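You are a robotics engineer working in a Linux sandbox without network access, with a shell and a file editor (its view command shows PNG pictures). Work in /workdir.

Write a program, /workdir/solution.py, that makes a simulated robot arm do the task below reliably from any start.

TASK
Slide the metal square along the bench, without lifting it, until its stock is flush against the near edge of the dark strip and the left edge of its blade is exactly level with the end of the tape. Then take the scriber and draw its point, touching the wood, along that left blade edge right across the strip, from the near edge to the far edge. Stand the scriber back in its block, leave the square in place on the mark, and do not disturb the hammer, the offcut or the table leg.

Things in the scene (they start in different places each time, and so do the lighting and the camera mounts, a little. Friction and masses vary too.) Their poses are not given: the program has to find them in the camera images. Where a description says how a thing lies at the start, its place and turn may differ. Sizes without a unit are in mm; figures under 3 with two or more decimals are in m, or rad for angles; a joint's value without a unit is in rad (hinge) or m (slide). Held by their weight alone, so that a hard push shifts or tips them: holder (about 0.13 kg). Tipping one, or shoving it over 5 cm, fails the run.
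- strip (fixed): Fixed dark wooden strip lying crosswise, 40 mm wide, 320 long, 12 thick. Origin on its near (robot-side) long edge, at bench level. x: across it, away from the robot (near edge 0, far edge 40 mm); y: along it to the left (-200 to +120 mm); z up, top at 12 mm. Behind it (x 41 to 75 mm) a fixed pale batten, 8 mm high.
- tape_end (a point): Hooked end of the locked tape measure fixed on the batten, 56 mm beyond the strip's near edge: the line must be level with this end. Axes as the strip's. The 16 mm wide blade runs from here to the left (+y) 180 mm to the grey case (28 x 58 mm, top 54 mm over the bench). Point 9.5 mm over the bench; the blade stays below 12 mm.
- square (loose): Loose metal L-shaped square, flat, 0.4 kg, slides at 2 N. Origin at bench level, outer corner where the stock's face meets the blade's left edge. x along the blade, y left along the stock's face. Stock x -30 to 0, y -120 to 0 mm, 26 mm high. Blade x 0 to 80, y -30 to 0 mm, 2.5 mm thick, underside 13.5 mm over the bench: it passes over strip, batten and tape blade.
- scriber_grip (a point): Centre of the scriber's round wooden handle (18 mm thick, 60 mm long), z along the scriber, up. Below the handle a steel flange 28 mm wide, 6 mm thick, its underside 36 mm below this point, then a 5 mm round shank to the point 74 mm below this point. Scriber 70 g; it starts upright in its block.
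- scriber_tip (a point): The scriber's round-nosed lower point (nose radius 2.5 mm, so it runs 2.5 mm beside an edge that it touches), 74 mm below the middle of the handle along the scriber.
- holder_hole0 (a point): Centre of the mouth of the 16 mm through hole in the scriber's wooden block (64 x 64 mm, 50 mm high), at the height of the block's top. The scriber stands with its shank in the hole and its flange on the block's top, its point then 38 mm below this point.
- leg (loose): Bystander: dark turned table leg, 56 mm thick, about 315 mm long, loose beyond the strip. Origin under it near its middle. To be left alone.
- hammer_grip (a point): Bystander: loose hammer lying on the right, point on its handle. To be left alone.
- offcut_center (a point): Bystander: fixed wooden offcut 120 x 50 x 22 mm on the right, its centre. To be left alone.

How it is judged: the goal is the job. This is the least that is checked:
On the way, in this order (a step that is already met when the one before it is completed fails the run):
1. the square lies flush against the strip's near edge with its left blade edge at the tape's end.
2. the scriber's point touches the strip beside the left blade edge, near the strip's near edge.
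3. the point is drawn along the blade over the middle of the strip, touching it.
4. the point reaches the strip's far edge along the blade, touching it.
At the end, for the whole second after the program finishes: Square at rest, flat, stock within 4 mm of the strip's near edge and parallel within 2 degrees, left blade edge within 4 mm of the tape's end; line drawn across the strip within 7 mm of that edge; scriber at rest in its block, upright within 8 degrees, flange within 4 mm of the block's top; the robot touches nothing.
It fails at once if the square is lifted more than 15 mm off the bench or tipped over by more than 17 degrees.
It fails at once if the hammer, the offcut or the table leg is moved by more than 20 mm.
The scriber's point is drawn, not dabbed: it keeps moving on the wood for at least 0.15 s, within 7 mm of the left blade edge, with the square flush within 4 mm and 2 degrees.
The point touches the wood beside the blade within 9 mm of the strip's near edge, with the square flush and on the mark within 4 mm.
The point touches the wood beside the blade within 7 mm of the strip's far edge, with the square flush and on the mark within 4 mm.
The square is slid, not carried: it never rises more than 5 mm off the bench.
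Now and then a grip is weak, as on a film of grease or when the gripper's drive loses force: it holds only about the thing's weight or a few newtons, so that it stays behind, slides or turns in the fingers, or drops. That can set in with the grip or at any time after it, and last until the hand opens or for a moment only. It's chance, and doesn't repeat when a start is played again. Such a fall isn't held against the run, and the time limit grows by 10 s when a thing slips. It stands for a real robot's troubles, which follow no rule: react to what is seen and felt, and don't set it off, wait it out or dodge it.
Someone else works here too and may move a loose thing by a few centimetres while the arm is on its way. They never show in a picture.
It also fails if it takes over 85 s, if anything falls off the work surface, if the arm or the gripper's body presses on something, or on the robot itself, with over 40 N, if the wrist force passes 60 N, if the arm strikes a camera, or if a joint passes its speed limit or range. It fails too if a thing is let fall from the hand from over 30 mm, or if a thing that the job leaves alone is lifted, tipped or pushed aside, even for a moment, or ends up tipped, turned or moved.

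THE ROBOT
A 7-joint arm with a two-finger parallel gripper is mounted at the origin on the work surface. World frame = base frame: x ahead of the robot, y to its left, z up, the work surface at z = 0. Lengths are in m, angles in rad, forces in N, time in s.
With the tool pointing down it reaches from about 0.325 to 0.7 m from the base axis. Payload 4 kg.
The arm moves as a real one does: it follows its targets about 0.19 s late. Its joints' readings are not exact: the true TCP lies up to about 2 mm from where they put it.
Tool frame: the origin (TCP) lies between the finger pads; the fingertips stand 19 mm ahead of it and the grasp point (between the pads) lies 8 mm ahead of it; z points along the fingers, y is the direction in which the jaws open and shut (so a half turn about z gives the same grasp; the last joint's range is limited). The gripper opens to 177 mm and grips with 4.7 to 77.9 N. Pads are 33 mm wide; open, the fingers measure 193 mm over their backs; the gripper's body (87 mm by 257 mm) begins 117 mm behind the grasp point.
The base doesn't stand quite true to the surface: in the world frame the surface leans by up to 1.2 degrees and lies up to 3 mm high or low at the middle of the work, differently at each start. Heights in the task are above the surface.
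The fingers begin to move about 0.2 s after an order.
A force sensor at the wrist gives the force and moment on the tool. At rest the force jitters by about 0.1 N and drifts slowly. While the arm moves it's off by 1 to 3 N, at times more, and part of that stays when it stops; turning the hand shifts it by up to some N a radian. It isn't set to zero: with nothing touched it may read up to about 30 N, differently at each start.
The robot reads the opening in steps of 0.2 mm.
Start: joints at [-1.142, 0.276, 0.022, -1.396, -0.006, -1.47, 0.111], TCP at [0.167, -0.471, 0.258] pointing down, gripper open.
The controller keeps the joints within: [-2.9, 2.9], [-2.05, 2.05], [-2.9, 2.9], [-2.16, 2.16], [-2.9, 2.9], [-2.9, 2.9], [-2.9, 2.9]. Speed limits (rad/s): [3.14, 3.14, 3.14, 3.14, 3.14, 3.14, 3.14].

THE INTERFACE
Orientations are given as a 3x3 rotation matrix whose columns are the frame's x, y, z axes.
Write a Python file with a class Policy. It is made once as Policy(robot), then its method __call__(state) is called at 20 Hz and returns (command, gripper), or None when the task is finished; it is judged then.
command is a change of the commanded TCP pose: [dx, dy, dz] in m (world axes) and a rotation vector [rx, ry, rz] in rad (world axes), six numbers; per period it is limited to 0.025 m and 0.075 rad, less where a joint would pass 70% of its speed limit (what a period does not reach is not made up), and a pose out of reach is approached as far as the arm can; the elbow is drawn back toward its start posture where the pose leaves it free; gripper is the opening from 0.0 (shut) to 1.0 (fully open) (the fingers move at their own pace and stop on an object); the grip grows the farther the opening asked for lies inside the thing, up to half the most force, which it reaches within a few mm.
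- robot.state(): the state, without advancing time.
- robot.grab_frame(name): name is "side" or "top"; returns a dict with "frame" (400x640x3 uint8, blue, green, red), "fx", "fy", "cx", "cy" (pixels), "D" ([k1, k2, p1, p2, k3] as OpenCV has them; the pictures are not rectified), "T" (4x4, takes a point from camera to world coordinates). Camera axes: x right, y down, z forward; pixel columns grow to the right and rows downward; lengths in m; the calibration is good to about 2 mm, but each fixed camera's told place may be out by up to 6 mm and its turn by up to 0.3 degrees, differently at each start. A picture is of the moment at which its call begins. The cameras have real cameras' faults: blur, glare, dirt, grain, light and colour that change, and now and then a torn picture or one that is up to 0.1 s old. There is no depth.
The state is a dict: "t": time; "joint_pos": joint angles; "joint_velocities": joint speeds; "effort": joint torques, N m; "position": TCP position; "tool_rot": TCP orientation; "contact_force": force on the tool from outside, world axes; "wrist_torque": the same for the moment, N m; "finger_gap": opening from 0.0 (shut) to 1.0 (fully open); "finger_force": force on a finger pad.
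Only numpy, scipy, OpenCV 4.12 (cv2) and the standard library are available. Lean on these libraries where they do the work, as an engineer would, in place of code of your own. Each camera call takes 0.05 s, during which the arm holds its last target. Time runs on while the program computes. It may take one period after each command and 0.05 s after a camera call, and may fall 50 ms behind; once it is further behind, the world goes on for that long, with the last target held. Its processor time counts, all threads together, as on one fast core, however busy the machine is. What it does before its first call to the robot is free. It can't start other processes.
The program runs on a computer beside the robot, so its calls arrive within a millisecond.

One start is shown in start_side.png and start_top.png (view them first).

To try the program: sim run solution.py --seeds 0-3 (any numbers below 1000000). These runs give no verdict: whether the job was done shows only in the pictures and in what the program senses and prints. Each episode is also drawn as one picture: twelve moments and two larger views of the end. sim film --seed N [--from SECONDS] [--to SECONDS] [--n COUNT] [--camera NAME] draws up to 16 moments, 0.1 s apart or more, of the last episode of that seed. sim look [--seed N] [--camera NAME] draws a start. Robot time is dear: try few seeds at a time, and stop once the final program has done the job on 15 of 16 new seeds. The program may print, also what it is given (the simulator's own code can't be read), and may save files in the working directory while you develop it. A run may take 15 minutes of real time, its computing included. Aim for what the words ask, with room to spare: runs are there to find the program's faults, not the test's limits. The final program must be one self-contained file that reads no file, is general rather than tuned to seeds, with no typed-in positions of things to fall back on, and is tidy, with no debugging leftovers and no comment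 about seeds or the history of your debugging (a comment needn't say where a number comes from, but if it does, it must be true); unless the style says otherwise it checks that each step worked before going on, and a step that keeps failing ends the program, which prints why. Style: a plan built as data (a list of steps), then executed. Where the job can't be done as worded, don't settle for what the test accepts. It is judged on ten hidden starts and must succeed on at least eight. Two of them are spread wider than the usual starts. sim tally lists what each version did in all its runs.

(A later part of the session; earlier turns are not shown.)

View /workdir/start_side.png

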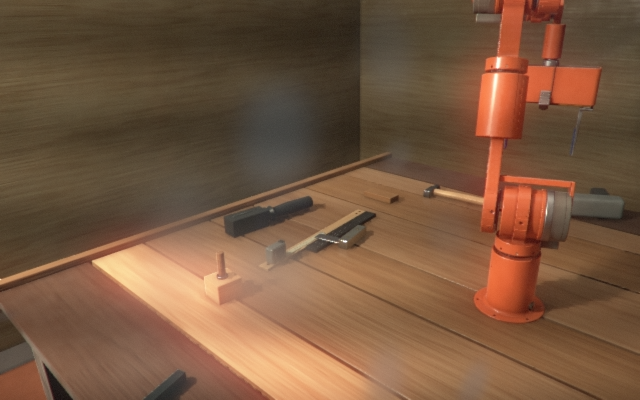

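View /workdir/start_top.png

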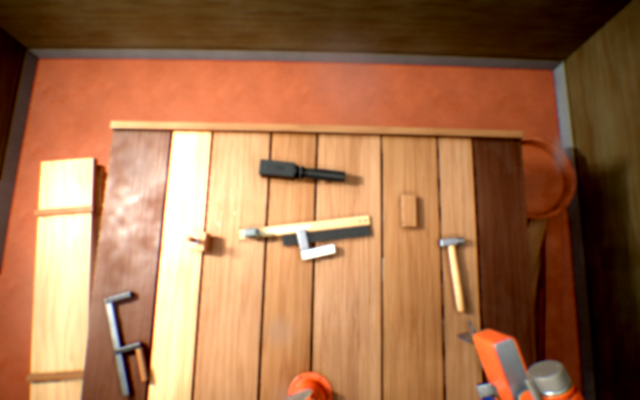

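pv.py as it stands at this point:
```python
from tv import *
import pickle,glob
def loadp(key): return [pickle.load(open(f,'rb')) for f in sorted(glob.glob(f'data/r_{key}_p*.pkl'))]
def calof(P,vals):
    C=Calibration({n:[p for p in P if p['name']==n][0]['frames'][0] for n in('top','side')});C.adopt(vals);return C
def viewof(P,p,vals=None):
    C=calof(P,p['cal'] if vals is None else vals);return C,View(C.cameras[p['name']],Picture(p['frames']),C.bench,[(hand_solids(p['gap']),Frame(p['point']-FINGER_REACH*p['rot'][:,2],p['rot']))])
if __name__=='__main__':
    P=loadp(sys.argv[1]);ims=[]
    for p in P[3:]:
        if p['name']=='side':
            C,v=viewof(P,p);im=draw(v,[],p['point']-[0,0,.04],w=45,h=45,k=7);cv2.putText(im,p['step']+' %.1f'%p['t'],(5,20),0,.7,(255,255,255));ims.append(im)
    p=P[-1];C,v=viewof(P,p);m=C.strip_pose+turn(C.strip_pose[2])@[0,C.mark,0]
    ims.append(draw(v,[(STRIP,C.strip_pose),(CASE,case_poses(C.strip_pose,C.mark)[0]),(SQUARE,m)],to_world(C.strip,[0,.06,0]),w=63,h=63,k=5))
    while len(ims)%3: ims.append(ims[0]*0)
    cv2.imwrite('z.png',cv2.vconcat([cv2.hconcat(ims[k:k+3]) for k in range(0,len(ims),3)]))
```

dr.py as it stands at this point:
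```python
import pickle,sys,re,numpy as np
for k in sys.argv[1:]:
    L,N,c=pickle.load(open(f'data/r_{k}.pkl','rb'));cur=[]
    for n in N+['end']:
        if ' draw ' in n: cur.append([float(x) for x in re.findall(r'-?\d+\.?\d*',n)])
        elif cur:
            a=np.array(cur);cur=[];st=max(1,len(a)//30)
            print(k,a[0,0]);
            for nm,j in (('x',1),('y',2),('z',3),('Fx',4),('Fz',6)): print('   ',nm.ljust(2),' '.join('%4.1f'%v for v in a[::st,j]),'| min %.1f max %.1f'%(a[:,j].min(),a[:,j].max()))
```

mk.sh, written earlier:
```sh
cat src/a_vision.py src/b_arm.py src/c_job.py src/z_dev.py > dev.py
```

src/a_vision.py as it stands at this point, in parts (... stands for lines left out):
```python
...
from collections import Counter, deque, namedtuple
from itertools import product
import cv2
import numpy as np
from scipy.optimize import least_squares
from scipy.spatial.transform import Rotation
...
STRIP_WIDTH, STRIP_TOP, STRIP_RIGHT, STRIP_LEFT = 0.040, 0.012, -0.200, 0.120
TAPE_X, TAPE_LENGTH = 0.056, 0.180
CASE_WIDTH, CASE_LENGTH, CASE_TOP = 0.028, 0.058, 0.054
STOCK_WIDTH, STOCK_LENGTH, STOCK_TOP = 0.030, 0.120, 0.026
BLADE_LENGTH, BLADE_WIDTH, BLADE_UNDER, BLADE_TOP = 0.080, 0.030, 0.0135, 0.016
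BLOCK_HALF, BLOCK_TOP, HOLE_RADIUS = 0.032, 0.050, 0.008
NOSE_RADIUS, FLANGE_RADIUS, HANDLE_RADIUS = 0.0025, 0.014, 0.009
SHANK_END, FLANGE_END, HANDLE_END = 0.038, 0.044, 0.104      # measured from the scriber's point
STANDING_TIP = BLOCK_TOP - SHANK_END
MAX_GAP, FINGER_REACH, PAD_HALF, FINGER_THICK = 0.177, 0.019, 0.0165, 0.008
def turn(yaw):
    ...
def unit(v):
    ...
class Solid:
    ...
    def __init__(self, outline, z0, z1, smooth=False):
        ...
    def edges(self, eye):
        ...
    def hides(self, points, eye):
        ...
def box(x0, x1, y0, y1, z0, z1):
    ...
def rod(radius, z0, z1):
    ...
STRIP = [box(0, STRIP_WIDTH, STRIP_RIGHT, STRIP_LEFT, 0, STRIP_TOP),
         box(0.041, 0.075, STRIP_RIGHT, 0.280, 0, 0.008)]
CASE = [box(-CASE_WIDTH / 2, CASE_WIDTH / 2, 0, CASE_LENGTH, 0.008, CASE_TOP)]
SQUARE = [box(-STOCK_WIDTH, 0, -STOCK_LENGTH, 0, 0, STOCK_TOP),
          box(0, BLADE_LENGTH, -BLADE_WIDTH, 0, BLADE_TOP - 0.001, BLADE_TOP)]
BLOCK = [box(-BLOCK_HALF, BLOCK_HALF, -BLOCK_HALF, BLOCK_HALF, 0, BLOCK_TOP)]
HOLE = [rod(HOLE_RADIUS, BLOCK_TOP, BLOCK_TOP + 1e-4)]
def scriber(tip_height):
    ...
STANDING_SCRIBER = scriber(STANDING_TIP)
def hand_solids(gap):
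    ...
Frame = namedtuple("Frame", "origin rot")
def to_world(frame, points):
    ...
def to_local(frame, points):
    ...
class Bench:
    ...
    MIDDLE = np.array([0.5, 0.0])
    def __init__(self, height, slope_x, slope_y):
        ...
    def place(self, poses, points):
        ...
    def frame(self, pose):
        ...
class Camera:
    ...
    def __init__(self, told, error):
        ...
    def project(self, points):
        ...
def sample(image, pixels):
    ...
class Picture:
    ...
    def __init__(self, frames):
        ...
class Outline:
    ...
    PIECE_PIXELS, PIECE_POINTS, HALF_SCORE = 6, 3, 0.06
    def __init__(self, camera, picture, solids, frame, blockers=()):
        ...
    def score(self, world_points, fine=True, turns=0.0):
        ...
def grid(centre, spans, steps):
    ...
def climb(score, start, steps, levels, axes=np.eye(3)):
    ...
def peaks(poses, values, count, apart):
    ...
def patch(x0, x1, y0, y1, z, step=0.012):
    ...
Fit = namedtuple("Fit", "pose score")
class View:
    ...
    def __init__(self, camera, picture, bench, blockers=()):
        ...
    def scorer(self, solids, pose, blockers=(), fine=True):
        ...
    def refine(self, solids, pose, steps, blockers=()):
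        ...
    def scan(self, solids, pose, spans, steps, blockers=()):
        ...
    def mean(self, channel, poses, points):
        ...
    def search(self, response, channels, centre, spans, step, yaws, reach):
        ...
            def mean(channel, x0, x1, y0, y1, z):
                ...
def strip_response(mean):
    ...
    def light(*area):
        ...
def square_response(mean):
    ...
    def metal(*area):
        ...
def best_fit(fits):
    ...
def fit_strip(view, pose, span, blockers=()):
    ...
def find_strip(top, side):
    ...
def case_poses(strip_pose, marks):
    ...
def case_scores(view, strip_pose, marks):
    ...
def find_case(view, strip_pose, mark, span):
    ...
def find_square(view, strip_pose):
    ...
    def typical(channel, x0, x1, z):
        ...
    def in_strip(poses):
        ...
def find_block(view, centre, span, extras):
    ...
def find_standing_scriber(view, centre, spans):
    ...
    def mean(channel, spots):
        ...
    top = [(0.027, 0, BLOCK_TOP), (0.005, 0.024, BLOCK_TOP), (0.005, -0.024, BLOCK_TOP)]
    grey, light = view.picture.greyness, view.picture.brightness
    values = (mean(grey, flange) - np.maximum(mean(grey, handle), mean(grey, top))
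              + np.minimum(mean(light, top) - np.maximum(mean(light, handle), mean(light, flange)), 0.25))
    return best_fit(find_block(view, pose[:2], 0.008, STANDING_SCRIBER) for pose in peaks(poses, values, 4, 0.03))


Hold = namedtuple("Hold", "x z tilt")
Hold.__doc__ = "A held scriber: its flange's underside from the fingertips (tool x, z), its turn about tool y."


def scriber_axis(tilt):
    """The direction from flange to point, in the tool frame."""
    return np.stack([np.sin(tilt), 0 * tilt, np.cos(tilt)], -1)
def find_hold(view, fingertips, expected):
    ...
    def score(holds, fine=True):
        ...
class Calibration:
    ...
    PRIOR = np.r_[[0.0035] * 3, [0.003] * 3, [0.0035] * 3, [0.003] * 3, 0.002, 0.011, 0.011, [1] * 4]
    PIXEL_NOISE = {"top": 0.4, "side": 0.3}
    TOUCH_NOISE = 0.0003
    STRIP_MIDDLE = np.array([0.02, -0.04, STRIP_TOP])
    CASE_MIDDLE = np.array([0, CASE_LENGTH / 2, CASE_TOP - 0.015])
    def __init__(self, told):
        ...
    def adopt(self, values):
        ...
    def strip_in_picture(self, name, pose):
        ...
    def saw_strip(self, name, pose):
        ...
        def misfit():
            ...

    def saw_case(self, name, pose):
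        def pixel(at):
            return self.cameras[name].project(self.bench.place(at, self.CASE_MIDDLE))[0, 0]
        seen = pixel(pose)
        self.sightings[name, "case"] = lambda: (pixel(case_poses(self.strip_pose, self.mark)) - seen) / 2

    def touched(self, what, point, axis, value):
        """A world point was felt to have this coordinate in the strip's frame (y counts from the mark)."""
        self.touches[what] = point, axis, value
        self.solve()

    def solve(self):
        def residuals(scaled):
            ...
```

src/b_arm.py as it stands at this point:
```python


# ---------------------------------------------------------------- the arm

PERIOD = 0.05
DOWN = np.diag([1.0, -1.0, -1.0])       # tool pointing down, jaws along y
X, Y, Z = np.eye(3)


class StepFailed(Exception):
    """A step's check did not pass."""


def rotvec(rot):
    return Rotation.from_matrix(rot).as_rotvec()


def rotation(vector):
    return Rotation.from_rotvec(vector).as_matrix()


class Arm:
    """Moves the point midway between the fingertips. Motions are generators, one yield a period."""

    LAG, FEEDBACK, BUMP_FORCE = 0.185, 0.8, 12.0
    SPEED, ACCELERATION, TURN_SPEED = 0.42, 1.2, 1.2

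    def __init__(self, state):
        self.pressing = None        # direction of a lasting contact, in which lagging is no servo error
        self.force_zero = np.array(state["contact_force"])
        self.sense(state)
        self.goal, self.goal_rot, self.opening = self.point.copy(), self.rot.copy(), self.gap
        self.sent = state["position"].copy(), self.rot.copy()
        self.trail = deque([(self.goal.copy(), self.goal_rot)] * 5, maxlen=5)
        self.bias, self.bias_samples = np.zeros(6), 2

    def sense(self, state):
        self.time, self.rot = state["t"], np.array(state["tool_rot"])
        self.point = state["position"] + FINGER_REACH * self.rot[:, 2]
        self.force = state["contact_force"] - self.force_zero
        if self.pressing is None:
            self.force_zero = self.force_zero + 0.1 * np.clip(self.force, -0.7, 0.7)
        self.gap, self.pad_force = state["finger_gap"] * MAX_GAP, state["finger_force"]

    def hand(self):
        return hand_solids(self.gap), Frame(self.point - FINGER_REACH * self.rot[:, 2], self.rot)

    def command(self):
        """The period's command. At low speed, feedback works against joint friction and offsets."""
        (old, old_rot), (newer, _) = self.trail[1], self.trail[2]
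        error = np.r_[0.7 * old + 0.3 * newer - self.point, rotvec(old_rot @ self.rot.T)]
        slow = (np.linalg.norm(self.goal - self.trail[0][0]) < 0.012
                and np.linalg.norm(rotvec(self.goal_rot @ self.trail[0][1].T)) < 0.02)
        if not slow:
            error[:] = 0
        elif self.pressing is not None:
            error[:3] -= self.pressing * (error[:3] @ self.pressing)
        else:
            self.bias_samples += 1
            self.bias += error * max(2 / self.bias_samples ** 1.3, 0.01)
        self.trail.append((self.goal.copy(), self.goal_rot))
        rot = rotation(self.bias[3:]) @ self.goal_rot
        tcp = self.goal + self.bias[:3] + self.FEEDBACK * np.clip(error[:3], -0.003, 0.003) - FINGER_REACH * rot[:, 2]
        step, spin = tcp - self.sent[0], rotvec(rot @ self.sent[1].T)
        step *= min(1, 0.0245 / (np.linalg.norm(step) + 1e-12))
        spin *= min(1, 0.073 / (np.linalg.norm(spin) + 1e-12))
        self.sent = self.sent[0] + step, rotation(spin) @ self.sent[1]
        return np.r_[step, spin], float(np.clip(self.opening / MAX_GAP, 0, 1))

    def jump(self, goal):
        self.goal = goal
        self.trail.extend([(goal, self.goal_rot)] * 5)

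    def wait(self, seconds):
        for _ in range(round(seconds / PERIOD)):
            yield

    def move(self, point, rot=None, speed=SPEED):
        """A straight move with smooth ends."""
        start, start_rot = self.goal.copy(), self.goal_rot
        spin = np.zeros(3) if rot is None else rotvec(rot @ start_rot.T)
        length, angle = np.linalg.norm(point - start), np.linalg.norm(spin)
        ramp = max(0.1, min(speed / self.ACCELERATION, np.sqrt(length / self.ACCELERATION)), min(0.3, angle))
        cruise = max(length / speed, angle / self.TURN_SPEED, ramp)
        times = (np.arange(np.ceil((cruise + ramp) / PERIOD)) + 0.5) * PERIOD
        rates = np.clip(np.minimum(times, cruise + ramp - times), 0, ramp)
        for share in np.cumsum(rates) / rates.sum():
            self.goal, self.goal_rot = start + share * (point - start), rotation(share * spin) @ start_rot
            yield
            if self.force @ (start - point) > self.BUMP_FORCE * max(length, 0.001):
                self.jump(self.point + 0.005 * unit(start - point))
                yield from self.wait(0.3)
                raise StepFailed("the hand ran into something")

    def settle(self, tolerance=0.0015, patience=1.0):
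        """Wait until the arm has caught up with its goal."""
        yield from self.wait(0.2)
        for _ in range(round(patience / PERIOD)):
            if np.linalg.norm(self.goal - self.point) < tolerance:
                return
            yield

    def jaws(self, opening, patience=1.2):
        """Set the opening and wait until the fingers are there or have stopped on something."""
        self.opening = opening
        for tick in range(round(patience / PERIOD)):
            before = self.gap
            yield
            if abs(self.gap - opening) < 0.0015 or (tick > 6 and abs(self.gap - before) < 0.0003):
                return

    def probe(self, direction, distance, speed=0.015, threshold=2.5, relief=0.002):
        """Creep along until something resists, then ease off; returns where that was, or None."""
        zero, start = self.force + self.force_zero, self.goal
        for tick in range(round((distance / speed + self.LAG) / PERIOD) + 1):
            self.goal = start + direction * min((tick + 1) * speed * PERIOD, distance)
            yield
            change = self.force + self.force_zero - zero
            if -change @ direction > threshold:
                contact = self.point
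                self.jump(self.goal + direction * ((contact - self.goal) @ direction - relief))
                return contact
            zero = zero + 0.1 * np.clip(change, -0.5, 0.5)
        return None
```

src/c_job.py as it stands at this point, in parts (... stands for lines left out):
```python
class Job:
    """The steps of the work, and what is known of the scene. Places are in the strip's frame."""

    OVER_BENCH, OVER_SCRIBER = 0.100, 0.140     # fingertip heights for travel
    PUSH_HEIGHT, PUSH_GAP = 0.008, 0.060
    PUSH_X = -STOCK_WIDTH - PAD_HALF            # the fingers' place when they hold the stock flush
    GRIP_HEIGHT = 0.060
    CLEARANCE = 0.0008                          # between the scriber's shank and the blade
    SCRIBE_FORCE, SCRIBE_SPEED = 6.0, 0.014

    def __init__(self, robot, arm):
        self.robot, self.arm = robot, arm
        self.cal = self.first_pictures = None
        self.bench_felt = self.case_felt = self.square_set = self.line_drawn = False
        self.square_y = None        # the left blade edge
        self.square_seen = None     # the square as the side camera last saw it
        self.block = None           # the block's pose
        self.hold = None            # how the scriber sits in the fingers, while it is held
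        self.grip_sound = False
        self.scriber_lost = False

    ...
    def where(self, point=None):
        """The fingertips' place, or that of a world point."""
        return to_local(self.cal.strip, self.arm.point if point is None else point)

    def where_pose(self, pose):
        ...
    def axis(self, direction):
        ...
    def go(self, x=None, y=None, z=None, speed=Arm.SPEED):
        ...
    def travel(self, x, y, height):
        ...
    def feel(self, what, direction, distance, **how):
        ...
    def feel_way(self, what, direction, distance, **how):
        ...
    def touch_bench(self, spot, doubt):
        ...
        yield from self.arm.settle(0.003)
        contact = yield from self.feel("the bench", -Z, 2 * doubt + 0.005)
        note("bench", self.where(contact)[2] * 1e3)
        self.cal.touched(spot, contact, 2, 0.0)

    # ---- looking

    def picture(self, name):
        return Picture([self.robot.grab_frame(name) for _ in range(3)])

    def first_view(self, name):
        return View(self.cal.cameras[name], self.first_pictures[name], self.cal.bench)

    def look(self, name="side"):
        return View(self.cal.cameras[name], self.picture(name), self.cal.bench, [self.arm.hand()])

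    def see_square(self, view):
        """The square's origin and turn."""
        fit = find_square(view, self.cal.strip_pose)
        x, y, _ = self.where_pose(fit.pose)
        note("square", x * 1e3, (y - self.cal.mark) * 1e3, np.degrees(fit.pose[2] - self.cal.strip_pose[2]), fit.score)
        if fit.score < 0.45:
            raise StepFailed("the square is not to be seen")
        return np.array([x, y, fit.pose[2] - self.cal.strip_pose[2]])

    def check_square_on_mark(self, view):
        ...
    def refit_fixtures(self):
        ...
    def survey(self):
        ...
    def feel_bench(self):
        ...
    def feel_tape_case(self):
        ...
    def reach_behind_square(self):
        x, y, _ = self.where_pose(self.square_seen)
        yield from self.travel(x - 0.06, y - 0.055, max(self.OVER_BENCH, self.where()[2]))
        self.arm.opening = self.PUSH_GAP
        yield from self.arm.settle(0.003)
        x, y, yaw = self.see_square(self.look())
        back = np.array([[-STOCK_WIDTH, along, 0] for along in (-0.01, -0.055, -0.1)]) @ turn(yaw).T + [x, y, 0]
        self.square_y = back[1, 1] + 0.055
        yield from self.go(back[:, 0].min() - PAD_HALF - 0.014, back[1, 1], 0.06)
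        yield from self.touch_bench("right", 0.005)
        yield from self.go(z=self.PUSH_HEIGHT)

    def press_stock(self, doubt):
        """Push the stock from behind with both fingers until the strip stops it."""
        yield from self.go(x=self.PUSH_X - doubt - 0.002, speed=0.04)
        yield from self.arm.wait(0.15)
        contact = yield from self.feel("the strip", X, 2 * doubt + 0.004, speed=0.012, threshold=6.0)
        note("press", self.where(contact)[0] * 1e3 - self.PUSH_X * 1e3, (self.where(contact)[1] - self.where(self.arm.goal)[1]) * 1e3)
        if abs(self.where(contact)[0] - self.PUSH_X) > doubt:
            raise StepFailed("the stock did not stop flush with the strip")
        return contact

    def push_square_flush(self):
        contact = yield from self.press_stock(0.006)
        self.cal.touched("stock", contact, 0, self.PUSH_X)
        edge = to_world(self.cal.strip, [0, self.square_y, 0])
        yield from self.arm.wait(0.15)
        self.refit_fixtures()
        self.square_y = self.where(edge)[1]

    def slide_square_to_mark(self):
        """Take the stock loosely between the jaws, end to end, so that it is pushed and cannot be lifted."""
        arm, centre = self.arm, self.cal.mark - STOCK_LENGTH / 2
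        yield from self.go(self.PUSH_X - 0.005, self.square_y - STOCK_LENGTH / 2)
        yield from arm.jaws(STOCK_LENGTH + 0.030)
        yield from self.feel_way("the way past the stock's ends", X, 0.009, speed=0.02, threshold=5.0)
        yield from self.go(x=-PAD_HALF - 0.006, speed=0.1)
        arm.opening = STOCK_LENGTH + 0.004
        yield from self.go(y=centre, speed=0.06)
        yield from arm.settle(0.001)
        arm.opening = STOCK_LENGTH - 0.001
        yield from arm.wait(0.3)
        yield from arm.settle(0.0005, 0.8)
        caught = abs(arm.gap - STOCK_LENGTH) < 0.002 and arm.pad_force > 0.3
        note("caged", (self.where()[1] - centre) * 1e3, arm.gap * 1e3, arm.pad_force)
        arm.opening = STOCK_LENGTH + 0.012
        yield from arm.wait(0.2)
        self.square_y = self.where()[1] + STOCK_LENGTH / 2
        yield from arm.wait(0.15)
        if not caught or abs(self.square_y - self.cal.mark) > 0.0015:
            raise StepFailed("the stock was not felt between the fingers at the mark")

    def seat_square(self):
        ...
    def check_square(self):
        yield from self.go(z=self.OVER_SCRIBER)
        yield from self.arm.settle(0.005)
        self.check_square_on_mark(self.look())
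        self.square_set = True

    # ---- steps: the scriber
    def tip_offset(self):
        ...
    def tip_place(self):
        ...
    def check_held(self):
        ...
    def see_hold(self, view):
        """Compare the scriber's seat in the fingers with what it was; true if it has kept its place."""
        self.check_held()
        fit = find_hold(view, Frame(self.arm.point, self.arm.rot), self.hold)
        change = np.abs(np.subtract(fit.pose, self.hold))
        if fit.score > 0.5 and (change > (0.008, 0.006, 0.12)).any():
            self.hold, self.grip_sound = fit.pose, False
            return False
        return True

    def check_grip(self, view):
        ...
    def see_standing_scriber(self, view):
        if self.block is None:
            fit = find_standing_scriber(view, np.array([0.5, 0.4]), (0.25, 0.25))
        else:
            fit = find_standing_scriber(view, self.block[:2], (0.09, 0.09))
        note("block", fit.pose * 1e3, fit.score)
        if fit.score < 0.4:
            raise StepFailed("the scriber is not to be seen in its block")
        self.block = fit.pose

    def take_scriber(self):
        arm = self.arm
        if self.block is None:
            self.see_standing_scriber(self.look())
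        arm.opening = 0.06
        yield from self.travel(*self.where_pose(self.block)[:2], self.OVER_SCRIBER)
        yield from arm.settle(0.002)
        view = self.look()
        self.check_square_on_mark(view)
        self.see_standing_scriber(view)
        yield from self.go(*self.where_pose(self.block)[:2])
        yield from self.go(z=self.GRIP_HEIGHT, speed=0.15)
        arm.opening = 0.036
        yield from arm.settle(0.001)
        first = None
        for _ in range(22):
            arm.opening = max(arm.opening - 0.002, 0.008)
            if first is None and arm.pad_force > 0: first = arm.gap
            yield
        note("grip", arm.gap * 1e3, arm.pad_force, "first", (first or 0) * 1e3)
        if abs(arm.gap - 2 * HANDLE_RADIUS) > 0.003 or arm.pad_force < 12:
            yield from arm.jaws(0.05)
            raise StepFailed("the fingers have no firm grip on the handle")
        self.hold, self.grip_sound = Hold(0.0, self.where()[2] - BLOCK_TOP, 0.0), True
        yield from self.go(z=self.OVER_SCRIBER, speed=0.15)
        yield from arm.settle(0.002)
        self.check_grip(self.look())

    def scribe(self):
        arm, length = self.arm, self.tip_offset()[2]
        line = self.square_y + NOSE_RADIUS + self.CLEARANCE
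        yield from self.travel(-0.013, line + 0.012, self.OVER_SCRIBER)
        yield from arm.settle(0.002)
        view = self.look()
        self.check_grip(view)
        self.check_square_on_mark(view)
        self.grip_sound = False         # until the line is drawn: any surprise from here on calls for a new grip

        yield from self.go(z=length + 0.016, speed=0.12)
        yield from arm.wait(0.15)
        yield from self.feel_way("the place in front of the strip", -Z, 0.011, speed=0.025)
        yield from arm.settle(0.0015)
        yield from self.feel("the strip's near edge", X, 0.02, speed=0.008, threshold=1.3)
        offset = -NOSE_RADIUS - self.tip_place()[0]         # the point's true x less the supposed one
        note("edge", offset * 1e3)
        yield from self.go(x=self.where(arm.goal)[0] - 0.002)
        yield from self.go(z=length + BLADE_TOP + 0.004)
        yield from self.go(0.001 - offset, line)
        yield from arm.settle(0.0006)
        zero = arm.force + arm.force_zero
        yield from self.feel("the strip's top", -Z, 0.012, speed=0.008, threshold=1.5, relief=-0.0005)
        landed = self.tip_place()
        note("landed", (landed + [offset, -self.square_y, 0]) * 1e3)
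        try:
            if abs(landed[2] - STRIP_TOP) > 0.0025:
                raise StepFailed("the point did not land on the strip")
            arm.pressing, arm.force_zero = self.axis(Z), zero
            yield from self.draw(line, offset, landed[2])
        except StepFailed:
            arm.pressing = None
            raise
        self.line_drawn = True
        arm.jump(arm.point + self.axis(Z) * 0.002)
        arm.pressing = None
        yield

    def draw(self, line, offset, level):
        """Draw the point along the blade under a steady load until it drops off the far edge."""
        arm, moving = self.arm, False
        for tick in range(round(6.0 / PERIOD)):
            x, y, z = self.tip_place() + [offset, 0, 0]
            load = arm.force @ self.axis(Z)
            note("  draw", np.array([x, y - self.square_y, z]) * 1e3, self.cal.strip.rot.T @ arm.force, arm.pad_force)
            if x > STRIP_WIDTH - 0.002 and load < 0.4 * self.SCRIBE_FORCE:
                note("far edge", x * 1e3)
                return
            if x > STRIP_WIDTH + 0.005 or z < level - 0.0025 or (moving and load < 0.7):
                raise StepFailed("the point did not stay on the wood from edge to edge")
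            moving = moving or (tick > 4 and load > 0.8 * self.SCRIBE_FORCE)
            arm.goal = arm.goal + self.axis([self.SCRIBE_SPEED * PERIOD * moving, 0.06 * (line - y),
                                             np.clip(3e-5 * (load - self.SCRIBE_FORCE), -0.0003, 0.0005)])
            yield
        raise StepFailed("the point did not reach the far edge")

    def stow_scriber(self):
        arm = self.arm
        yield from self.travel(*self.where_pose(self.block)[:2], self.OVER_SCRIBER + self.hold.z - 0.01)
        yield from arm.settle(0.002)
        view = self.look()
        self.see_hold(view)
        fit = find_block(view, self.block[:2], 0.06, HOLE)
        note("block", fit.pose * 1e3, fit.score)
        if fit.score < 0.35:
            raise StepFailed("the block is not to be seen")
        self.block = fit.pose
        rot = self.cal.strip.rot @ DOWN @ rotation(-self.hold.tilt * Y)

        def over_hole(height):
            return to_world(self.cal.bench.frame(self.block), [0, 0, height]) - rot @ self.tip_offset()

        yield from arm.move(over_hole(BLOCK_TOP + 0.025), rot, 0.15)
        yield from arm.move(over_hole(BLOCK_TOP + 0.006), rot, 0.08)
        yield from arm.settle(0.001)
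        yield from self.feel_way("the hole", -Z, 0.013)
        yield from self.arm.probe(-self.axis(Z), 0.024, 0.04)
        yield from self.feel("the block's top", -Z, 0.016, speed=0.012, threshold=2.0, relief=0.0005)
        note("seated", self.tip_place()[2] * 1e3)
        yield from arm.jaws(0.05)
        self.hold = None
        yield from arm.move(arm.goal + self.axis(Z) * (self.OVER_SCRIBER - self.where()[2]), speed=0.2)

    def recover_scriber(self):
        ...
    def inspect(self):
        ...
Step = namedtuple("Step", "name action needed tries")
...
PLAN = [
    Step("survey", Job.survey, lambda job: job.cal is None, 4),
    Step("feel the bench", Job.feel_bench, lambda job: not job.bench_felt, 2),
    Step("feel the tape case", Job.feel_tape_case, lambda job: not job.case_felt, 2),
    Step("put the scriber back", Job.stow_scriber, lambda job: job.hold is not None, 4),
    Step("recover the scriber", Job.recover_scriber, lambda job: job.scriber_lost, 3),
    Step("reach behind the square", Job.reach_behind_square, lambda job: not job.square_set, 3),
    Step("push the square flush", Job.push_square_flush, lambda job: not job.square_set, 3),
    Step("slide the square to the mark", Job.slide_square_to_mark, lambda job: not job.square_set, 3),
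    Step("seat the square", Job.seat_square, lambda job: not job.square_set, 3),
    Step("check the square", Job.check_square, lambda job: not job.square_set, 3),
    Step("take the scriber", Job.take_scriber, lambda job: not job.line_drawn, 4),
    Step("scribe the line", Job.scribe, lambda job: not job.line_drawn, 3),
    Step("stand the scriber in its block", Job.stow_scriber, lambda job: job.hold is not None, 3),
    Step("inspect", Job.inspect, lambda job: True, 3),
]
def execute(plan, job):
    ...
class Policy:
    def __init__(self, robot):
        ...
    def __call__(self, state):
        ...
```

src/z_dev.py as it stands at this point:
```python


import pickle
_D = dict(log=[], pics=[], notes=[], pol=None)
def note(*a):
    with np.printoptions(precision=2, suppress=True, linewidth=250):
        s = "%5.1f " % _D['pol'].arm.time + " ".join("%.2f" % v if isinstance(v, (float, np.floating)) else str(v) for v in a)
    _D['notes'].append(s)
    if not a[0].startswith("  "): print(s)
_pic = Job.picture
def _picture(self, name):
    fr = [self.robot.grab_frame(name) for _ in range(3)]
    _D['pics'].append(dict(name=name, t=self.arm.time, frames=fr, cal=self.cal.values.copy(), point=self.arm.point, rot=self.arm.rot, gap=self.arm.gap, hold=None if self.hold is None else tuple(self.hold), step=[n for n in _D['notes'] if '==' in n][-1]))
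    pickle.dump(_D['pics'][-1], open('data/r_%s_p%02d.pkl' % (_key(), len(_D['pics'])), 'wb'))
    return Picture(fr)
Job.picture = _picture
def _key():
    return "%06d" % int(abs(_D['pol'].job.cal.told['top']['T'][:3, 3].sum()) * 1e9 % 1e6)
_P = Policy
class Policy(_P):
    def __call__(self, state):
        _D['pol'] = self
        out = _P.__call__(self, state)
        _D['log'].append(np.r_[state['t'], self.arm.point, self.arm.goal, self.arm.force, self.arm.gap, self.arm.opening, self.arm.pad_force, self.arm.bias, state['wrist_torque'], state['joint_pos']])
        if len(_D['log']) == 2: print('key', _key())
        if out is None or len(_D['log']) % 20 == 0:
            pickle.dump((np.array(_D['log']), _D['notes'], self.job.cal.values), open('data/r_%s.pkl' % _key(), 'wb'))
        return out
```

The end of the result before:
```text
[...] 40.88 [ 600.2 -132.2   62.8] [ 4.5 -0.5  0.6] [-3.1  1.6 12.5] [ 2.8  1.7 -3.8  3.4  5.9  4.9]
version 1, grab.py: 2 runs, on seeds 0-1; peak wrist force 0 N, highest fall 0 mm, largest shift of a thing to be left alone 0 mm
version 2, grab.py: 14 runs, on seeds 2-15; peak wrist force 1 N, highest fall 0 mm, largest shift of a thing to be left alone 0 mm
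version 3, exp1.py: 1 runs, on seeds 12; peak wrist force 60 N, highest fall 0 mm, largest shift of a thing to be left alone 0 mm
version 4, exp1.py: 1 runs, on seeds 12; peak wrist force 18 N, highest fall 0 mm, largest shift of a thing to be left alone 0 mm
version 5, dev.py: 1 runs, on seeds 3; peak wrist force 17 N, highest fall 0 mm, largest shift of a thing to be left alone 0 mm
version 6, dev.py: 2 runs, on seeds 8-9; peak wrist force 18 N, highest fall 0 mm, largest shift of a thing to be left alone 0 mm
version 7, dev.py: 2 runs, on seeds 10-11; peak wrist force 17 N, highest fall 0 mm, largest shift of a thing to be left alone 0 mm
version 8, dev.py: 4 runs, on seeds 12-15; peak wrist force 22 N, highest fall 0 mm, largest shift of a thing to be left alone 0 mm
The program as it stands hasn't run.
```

```bash
cd /workdir; python3 - <<'E'
def rep(a,b):
    global s
    assert a in s,a
    s=s.replace(a,b)
def between(a,b,new):
    global s
    i=s.index(a);j=s.index(b,i);s=s[:i]+new+s[j:]
s=open('src/a_vision.py').read()
rep('''Hold = namedtuple(''','''def find_fingers(view, fingertips, gap):
    """Where the open fingers appear to be: the fit's pose is a world point for the fingertips."""
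    inner, outer, half, length = gap / 2, gap / 2 + FINGER_THICK, 0.0145, 0.07
    solids = [box(-half, half, inner, outer, -length, 0), box(-half, half, -outer, -inner, -length, 0)]
    cut = box(-0.1, 0.1, -0.1, 0.1, -length - 0.001, -length + 0.001)       # the fingers do not end here
    outline = Outline(view.camera, view.picture, solids, fingertips, [([cut], fingertips)])
    points = to_world(fingertips, outline.points)
    shifts = grid((0, 0, 0), (0.007, 0.007, 0), (0.00035, 0.00035, 1)) @ view.camera.rot.T
    values = outline.score(points + shifts[:, None])
    return Fit(fingertips.origin + shifts[values.argmax()], values.max())


Hold = namedtuple(''')
rep('''    def touched(''','''    def saw_fingers(self, name, spot, point, apparent):
        seen = self.cameras[name].project(apparent)
        self.sightings[name, spot] = lambda: self.cameras[name].project(point) - seen
        self.solve()

    def touched(''')
open('src/a_vision.py','w').write(s)

s=open('src/b_arm.py').read()
between("    def settle","    def jaws",'''    def settle(self, tolerance=0.0015, patience=1.0):
        """Wait until the arm has caught up with its goal and is nearly still."""
        yield from self.wait(0.15)
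        for _ in range(round(patience / PERIOD)):
            before = self.point
            yield
            if np.linalg.norm(self.goal - self.point) < tolerance and np.linalg.norm(self.point - before) < tolerance / 3:
                return

''')
open('src/b_arm.py','w').write(s)

s=open('src/c_job.py').read()
rep("SCRIBE_FORCE, SCRIBE_SPEED = 6.0, 0.014","SCRIBE_FORCE, SCRIBE_SPEED = 10.0, 0.014")
between("    def picture(","    def first_view",'''    def picture(self, name):
        frames = [self.robot.grab_frame(name)]
        self.arm.sense(self.robot.state())
        return Picture(frames + [self.robot.grab_frame(name) for _ in range(2)])

''')
rep('''    def see_square(self''','''    def look_and_calibrate(self, spot):
        """Look from the side, and correct that camera by where it shows the open fingers."""
        arm, view = self.arm, self.look()
        fit = find_fingers(view, Frame(arm.point, arm.rot), arm.gap)
        note("fingers", (fit.pose - arm.point) @ view.camera.rot * 1e3, fit.score)
        if fit.score > 0.5:
            self.cal.saw_fingers("side", spot, arm.point, fit.pose)
        return View(self.cal.cameras["side"], view.picture, self.cal.bench, view.blockers)

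    def see_square(self''')
# frame with its origin on the mark
rep('''        return to_local(self.cal.strip, self.arm.point if''','''        return to_local(self.cal.strip, self.arm.point if''')
rep("        self.square_y = None        # the left blade edge\n","        self.square_y = None        # the left blade edge, counted from the mark\n")
rep("self.square_y = back[1, 1] + 0.055","self.square_y = back[1, 1] + 0.055 - self.cal.mark")
between("        edge = to_world(self.cal.strip, [0, self.square_y","    def slide_square",'''        yield from self.arm.wait(0.15)
        self.refit_fixtures()

''')
rep("self.PUSH_X - 0.005, self.square_y - STOCK_LENGTH / 2)","self.PUSH_X - 0.005, centre + self.square_y)")
rep("self.square_y = self.where()[1] + STOCK_LENGTH / 2","self.square_y = self.where()[1] - centre")
rep("abs(self.square_y - self.cal.mark) > 0.0015","abs(self.square_y) > 0.0015")
rep('''        arm, length = self.arm, self.tip_offset()[2]
        line = self.square_y +''','''        arm, length = self.arm, self.tip_offset()[2]
        line = self.cal.mark + self.square_y +''')
rep("[offset, -self.square_y, 0]","[offset, -self.square_y - self.cal.mark, 0]")
rep("y - self.square_y, z]","y - self.square_y - self.cal.mark, z]")
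rep('''        yield from self.arm.settle(0.005)
        self.check_square_on_mark(self.look())
''','''        yield from self.arm.settle(0.002)
        view = self.look_and_calibrate("over the square")
        self.check_square_on_mark(view)
''')
rep('''        self.square_set = True
''','''        self.square_set = True
        self.block = find_standing_scriber(view, np.array([0.5, 0.4]), (0.25, 0.25)).pose if self.block is None else self.block
''')
between("        if self.block is None:\n            fit = find_standing",'        note("block"','''        fit = find_standing_scriber(view, self.block[:2], (0.09, 0.09))
''')
rep('''        if self.block is None:
            self.see_standing_scriber(self.look())
''','')
rep('''        view = self.look()
        self.check_square_on_mark(view)
        self.see_standing_scriber(view)
''','''        view = self.look_and_calibrate("over the block")
        self.check_square_on_mark(view)
        self.see_standing_scriber(view)
''')
rep("(change > (0.008, 0.006, 0.12))","(change > (0.010, 0.007, 0.15))")
between("            if x > STRIP_WIDTH - 0.002 and load","            yield\n        raise StepFailed(\"the point did not reach",'''            if x > STRIP_WIDTH - 0.002 and load < 0.3 * self.SCRIBE_FORCE:
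                note("far edge", x * 1e3)
                return
            if x > STRIP_WIDTH + 0.005 or z < level - 0.003 or (moving and load < 0.7):
                raise StepFailed("the point did not stay on the wood from edge to edge")
            moving = moving or load > 0.7 * self.SCRIBE_FORCE
            excess = load - self.SCRIBE_FORCE       # ease off slowly, so that friction peaks do not unload the point
            rise = 4e-5 * min(excess, 0) + 0.7e-5 * max(excess, 0) + 4e-5 * max(excess - 8, 0)
            arm.goal = arm.goal + self.axis([self.SCRIBE_SPEED * PERIOD * moving, 0.03 * (line - y), rise])
''')
open('src/c_job.py','w').write(s)

s=open('src/z_dev.py').read()
rep("    fr = [self.robot.grab_frame(name) for _ in range(3)]\n","    fr = [self.robot.grab_frame(name)]\n    self.arm.sense(self.robot.state())\n    fr += [self.robot.grab_frame(name) for _ in range(2)]\n")
open('src/z_dev.py','w').write(s)
E
cat > src/y_drop.py <<'E'


def _skip(job):
    job.square_set = job.line_drawn = True
    job.block = find_standing_scriber(job.first_view("side"), np.array([0.5, 0.4]), (0.25, 0.25)).pose
    yield
def _drop(job):
    arm = job.arm
    job.dropped = True
    rng = np.random.default_rng(int(_key()))
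    yield from job.travel(rng.uniform(-0.12, -0.07), rng.uniform(0.1, 0.2), 0.14)
    yield from job.go(z=0.056)
    d = turn(rng.uniform(0, 6.28)) @ X
    yield from arm.move(arm.goal, rotation(0.2 * d) @ arm.goal_rot)
    yield from arm.wait(0.3)
    arm.opening = 0.177
    yield from arm.wait(0.5)
    yield from job.go(z=0.14)
    job.hold, job.scriber_lost = None, True
    #LOOK
    raise StepFailed("test drop")
Job.check_square_on_mark = lambda self, view: None
_take = [s for s in PLAN if s.name == "take the scriber"][0]
_i = PLAN.index(_take)
PLAN[_i:_i + 2] = [_take._replace(needed=lambda j: not hasattr(j, "dropped")), Step("drop", _drop, lambda j: not hasattr(j, "dropped"), 2)]
PLAN.insert(3, Step("skip", _skip, lambda j: j.block is None, 1))
E
sh mk.sh; sim run dev.py --seeds 13-14 | grep -v "=="
cat src/a_vision.py src/b_arm.py src/c_job.py src/y_drop.py src/z_dev.py | sed 's/    #LOOK/    job.picture("side"); yield from arm.move(np.array([.25,-.42,.2])); yield from arm.wait(.5); job.picture("side"); job.picture("top"); job.scriber_lost=False; PLAN.pop(); return/' > devdrop.py; sim run devdrop.py --seeds 20-21 | grep -v "=="
```

```text
seed 13: ran (55.19 s, 1.04 s of it while the program computed)
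  peaks (forces smoothed over 0.04 s; joint_speed as a share of its limit): {'wrist_N': 20.2, 'joint_speed': 0.34}
  printed:
      0.3 survey [ 466.52   78.23 -104.1 ] 25.70
    key 383143
      5.0 bench 6.20
      7.4 bench 0.97
     10.1 case x 1.72
     13.3 case y -2.76 0.47
     15.3 square -51.41 41.18 -7.45 0.69
     17.3 bench -0.18
     20.6 press 0.50 -0.11
     20.7 refit [ 0.21  0.17 -0.08 -0.04 -0.08  0.11 -0.32  0.15  1.32  0.22 -0.49 -1.52  0.44  0.55] [  3.12  -7.55   2.87 466.61  76.4  -96.38  25.83]
     24.8 caged 0.23 119.68 26.26
     27.2 press -0.04 -0.18
     28.5 fingers [-0.7  -1.75 -0.  ] 0.82
     28.5 on mark 0.67 0.68 9.66
     30.6 fingers [ 0.7 -2.1  0. ] 0.83
     30.6 on mark 0.66 0.69 10.47
     30.6 block [420.42 484.27 240.  ] 0.68
     33.3 grip 17.23 38.95 first 19.11
     34.4 hold [3.75 9.51 1.15] 0.79 [3.5  9.26 1.29] 0.79
     36.3 hold [3.25 8.51 2.29] 0.78 [3.25 8.51 2.15] 0.78
     36.3 on mark 0.66 0.69 10.07
     39.4 edge 3.56
     42.3 landed [ 1.01  3.23 11.08]
     45.7 far edge 41.79
     48.0 hold [ 4.25 10.26 -0.86] 0.78 [ 4.25 10.26 -0.86] 0.78
     48.0 block [423.5  483.43 236.03] 0.73
     52.0 seated 11.96
     53.5 block [423.84 484.11 273.33] 0.71
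     53.5 on mark 0.66 0.69 10.80
    done after 53.8 s
seed 14: ran (53.32 s, 0.92 s of it while the program computed)
  peaks (forces smoothed over 0.04 s; joint_speed as a share of its limit): {'wrist_N': 20.03, 'joint_speed': 0.34}
  printed:
      0.3 survey [536.24  53.01 145.55] -9.80
    key 494461
      4.7 bench -0.48
      7.1 bench 2.10
      9.5 case x 0.41
     12.3 case y -8.24 0.47
     14.6 square -33.26 -15.79 9.55 0.70
     16.6 bench -0.54
     18.9 press -1.37 0.19
     19.0 refit [-0.09  0.37  0.11 -0.07 -0.22 -0.14 -0.4  -0.2   0.21  0.35  0.47 -1.14  0.25 -0.95 -0.22  0.41] [  0.39  11.64  -7.45 535.5   49.74 142.84 -13.27]
     23.2 caged 0.29 119.68 26.35
     25.6 press -0.04 0.47
     26.9 fingers [ 1.4  -3.15 -0.  ] 0.73
     26.9 on mark 0.63 0.60 7.94
     29.1 fingers [ 1.75 -2.45 -0.  ] 0.80
     29.1 on mark 0.61 0.62 6.82
     29.1 block [540.32 452.6  -63.65] 0.59
     31.7 grip 17.23 38.95 first 21.15
     32.8 hold [1.5  9.5  1.58] 0.83 [1.5  9.5  1.72] 0.83
     34.8 hold [ 4.   11.    1.15] 0.80 [ 4.   11.    0.86] 0.80
     34.8 on mark 0.64 0.64 6.16
     38.0 edge 2.87
     40.5 landed [ 0.98  3.24 11.36]
     43.9 far edge 39.74
     46.2 hold [1.25 9.5  1.15] 0.84 [1.25 9.5  1.29] 0.84
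     46.2 block [ 541.18  452.76 1511.11] 0.60
     50.2 seated 11.97
     51.6 block [ 539.77  454.   1501.11] 0.60
     51.6 on mark 0.61 0.59 12.26
    done after 51.9 s
seed 13 drawn, picture: /workdir/pics/film_29_13.png
seed 14 drawn, picture: /workdir/pics/film_29_14.png
2 run
seed 20: ran (28.6 s, 0.7 s of it while the program computed)
  peaks (forces smoothed over 0.04 s; joint_speed as a share of its limit): {'wrist_N': 10.69, 'joint_speed': 0.38}
  printed:
      0.3 survey [593.6   42.85  12.98] -63.57
    key 755667
      4.8 bench -0.26
      7.2 bench 2.22
      9.5 case x -0.32
     13.0 case y 2.02 0.47
     16.5 fingers [ 0.7 -0.7 -0. ] 0.75
     16.5 block [ 399.57  444.31 1217.78] 0.72
     19.8 grip 17.23 38.95 first 23.18
     20.9 hold [5.5  9.71 0.  ] 0.78 [5.5  9.71 0.  ] 0.78
    done after 27.2 s
seed 21: ran (26.99 s, 0.39 s of it while the program computed)
  peaks (forces smoothed over 0.04 s; joint_speed as a share of its limit): {'wrist_N': 10.91, 'joint_speed': 0.36}
  printed:
      0.3 survey [ 583.7   -22.07 -169.98] 36.62
    key 035914
      4.4 bench 6.20
      7.1 bench 0.84
      9.7 case x 0.31
     12.5 case y -10.20 0.47
     15.2 fingers [ 6.3  -3.85 -0.  ] 0.74
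     15.2 block [435.54 441.85 253.02] 0.64
     18.2 grip 17.23 38.94 first 19.11
     19.3 hold [-2.5   5.91  1.29] 0.82 [-2.5   5.91  1.29] 0.82
    done after 25.6 s
seed 20 drawn, picture: /workdir/pics/film_31_20.png
seed 21 drawn, picture: /workdir/pics/film_31_21.png
2 run
```

```bash
cd /workdir; cat > tl.py <<'E'
from pv import *
rows=[]
for key in sys.argv[1:]:
    P=loadp(key);row=[]
    for p in P[-3:]:
        C,v=viewof(P,p);row.append(draw(v,[],to_world(C.strip,[-.1,.15,0]),w=45,h=30,k=7))
    rows.append(np.hstack(row));row=[]
    for p in P[-3:]:
        C,v=viewof(P,p);b=Picture([q for q in P if q['name']==p['name']][0]['frames']).image
        r=np.log(v.picture.image+8)-np.log(b+8);v.picture.image=128+200*(r-cv2.blur(r,(41,41)));row.append(draw(v,[],to_world(C.strip,[-.1,.15,0]),w=45,h=30,k=7))
    rows.append(np.hstack(row))
cv2.imwrite('z.png',np.vstack(rows))
E
python3 tl.py 755667 035914; python3 dr.py 383143 494461
```

View /workdir/z.png

```text
383143 42.3
    x   1.0  1.0  1.0  1.0  1.0  1.1  1.9  2.8  3.7  4.9  6.1  7.4  8.8 10.2 11.7 13.1 14.5 16.0 17.4 18.9 20.3 21.7 23.1 24.6 26.0 27.4 28.8 30.2 31.6 33.0 34.4 35.9 37.3 38.7 41.8 | min 1.0 max 41.8
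    y   3.2  3.2  3.2  3.2  3.2  3.1  3.1  3.1  3.1  3.0  2.9  2.8  2.8  2.8  2.7  2.8  2.8  2.8  2.8  2.9  2.9  2.9  3.0  3.0  3.0  3.0  3.1  3.1  3.1  3.1  3.1  3.1  3.1  3.2  3.5 | min 2.7 max 3.5
    z  11.1 10.9 10.8 10.8 10.7 10.5 10.4 10.3 10.3 10.3 10.3 10.3 10.4 10.4 10.4 10.5 10.5 10.5 10.5 10.6 10.6 10.6 10.6 10.6 10.6 10.6 10.6 10.7 10.7 10.7 10.7 10.7 10.7 10.7  9.6 | min 9.6 max 11.1
    Fx -0.3 -0.2 -0.1 -0.2 -0.4 -1.1 -2.9 -4.8 -5.5 -6.3 -6.6 -6.3 -5.8 -6.0 -5.5 -5.1 -5.3 -4.8 -4.8 -4.8 -5.0 -4.3 -4.0 -4.1 -4.3 -4.6 -4.4 -3.6 -3.5 -3.6 -3.5 -3.6 -3.2 -3.4  0.4 | min -6.6 max 0.4
    Fz  2.8  5.6  6.5  7.2  9.4 15.4 18.4 19.9 20.2 19.9 18.6 17.4 16.8 16.8 15.6 15.0 14.5 13.7 13.8 13.2 12.5 12.3 12.2 11.7 11.4 11.3 11.0 10.9 11.2 10.8 10.4 10.8 10.8 10.7 -0.3 | min -0.3 max 20.2
494461 40.5
    x   1.0  1.0  1.0  1.0  1.0  1.1  2.0  2.7  3.5  4.6  5.8  7.0  8.3  9.7 11.1 12.6 14.0 15.5 16.9 18.4 19.8 21.3 22.8 24.2 25.6 27.0 28.5 29.9 31.3 32.7 34.1 35.5 37.0 38.4 | min 1.0 max 39.7
    y   3.2  3.2  3.2  3.2  3.2  3.2  3.2  3.2  3.1  3.0  2.9  2.9  2.9  2.9  2.9  2.9  2.9  2.9  2.9  2.9  3.0  3.0  3.0  3.0  3.0  3.0  3.0  3.0  3.0  3.1  3.1  3.1  3.1  3.1 | min 2.9 max 3.3
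    z  11.4 11.2 11.1 11.0 10.9 10.7 10.6 10.6 10.5 10.5 10.5 10.5 10.5 10.6 10.6 10.6 10.6 10.7 10.7 10.7 10.7 10.8 10.8 10.8 10.8 10.8 10.8 10.8 10.8 10.8 10.9 10.9 10.9 10.9 | min 10.5 max 11.4
    Fx -0.1 -0.1 -0.2 -0.3 -0.2 -0.8 -2.8 -4.1 -5.4 -6.2 -6.8 -7.0 -7.3 -7.0 -6.7 -6.5 -6.5 -6.4 -5.7 -5.5 -5.6 -5.4 -5.1 -4.7 -4.8 -5.0 -4.7 -4.5 -4.4 -4.1 -3.9 -3.9 -4.2 -3.9 | min -7.3 max -0.1
    Fz  1.7  4.0  5.5  7.3  9.2 14.8 16.9 18.2 19.2 19.3 19.3 18.5 18.0 17.6 16.4 16.4 15.3 14.9 14.4 14.1 13.6 12.9 12.5 12.6 12.4 11.7 11.7 11.7 11.3 11.4 11.4 11.1 10.6 10.8 | min 1.7 max 19.3
```

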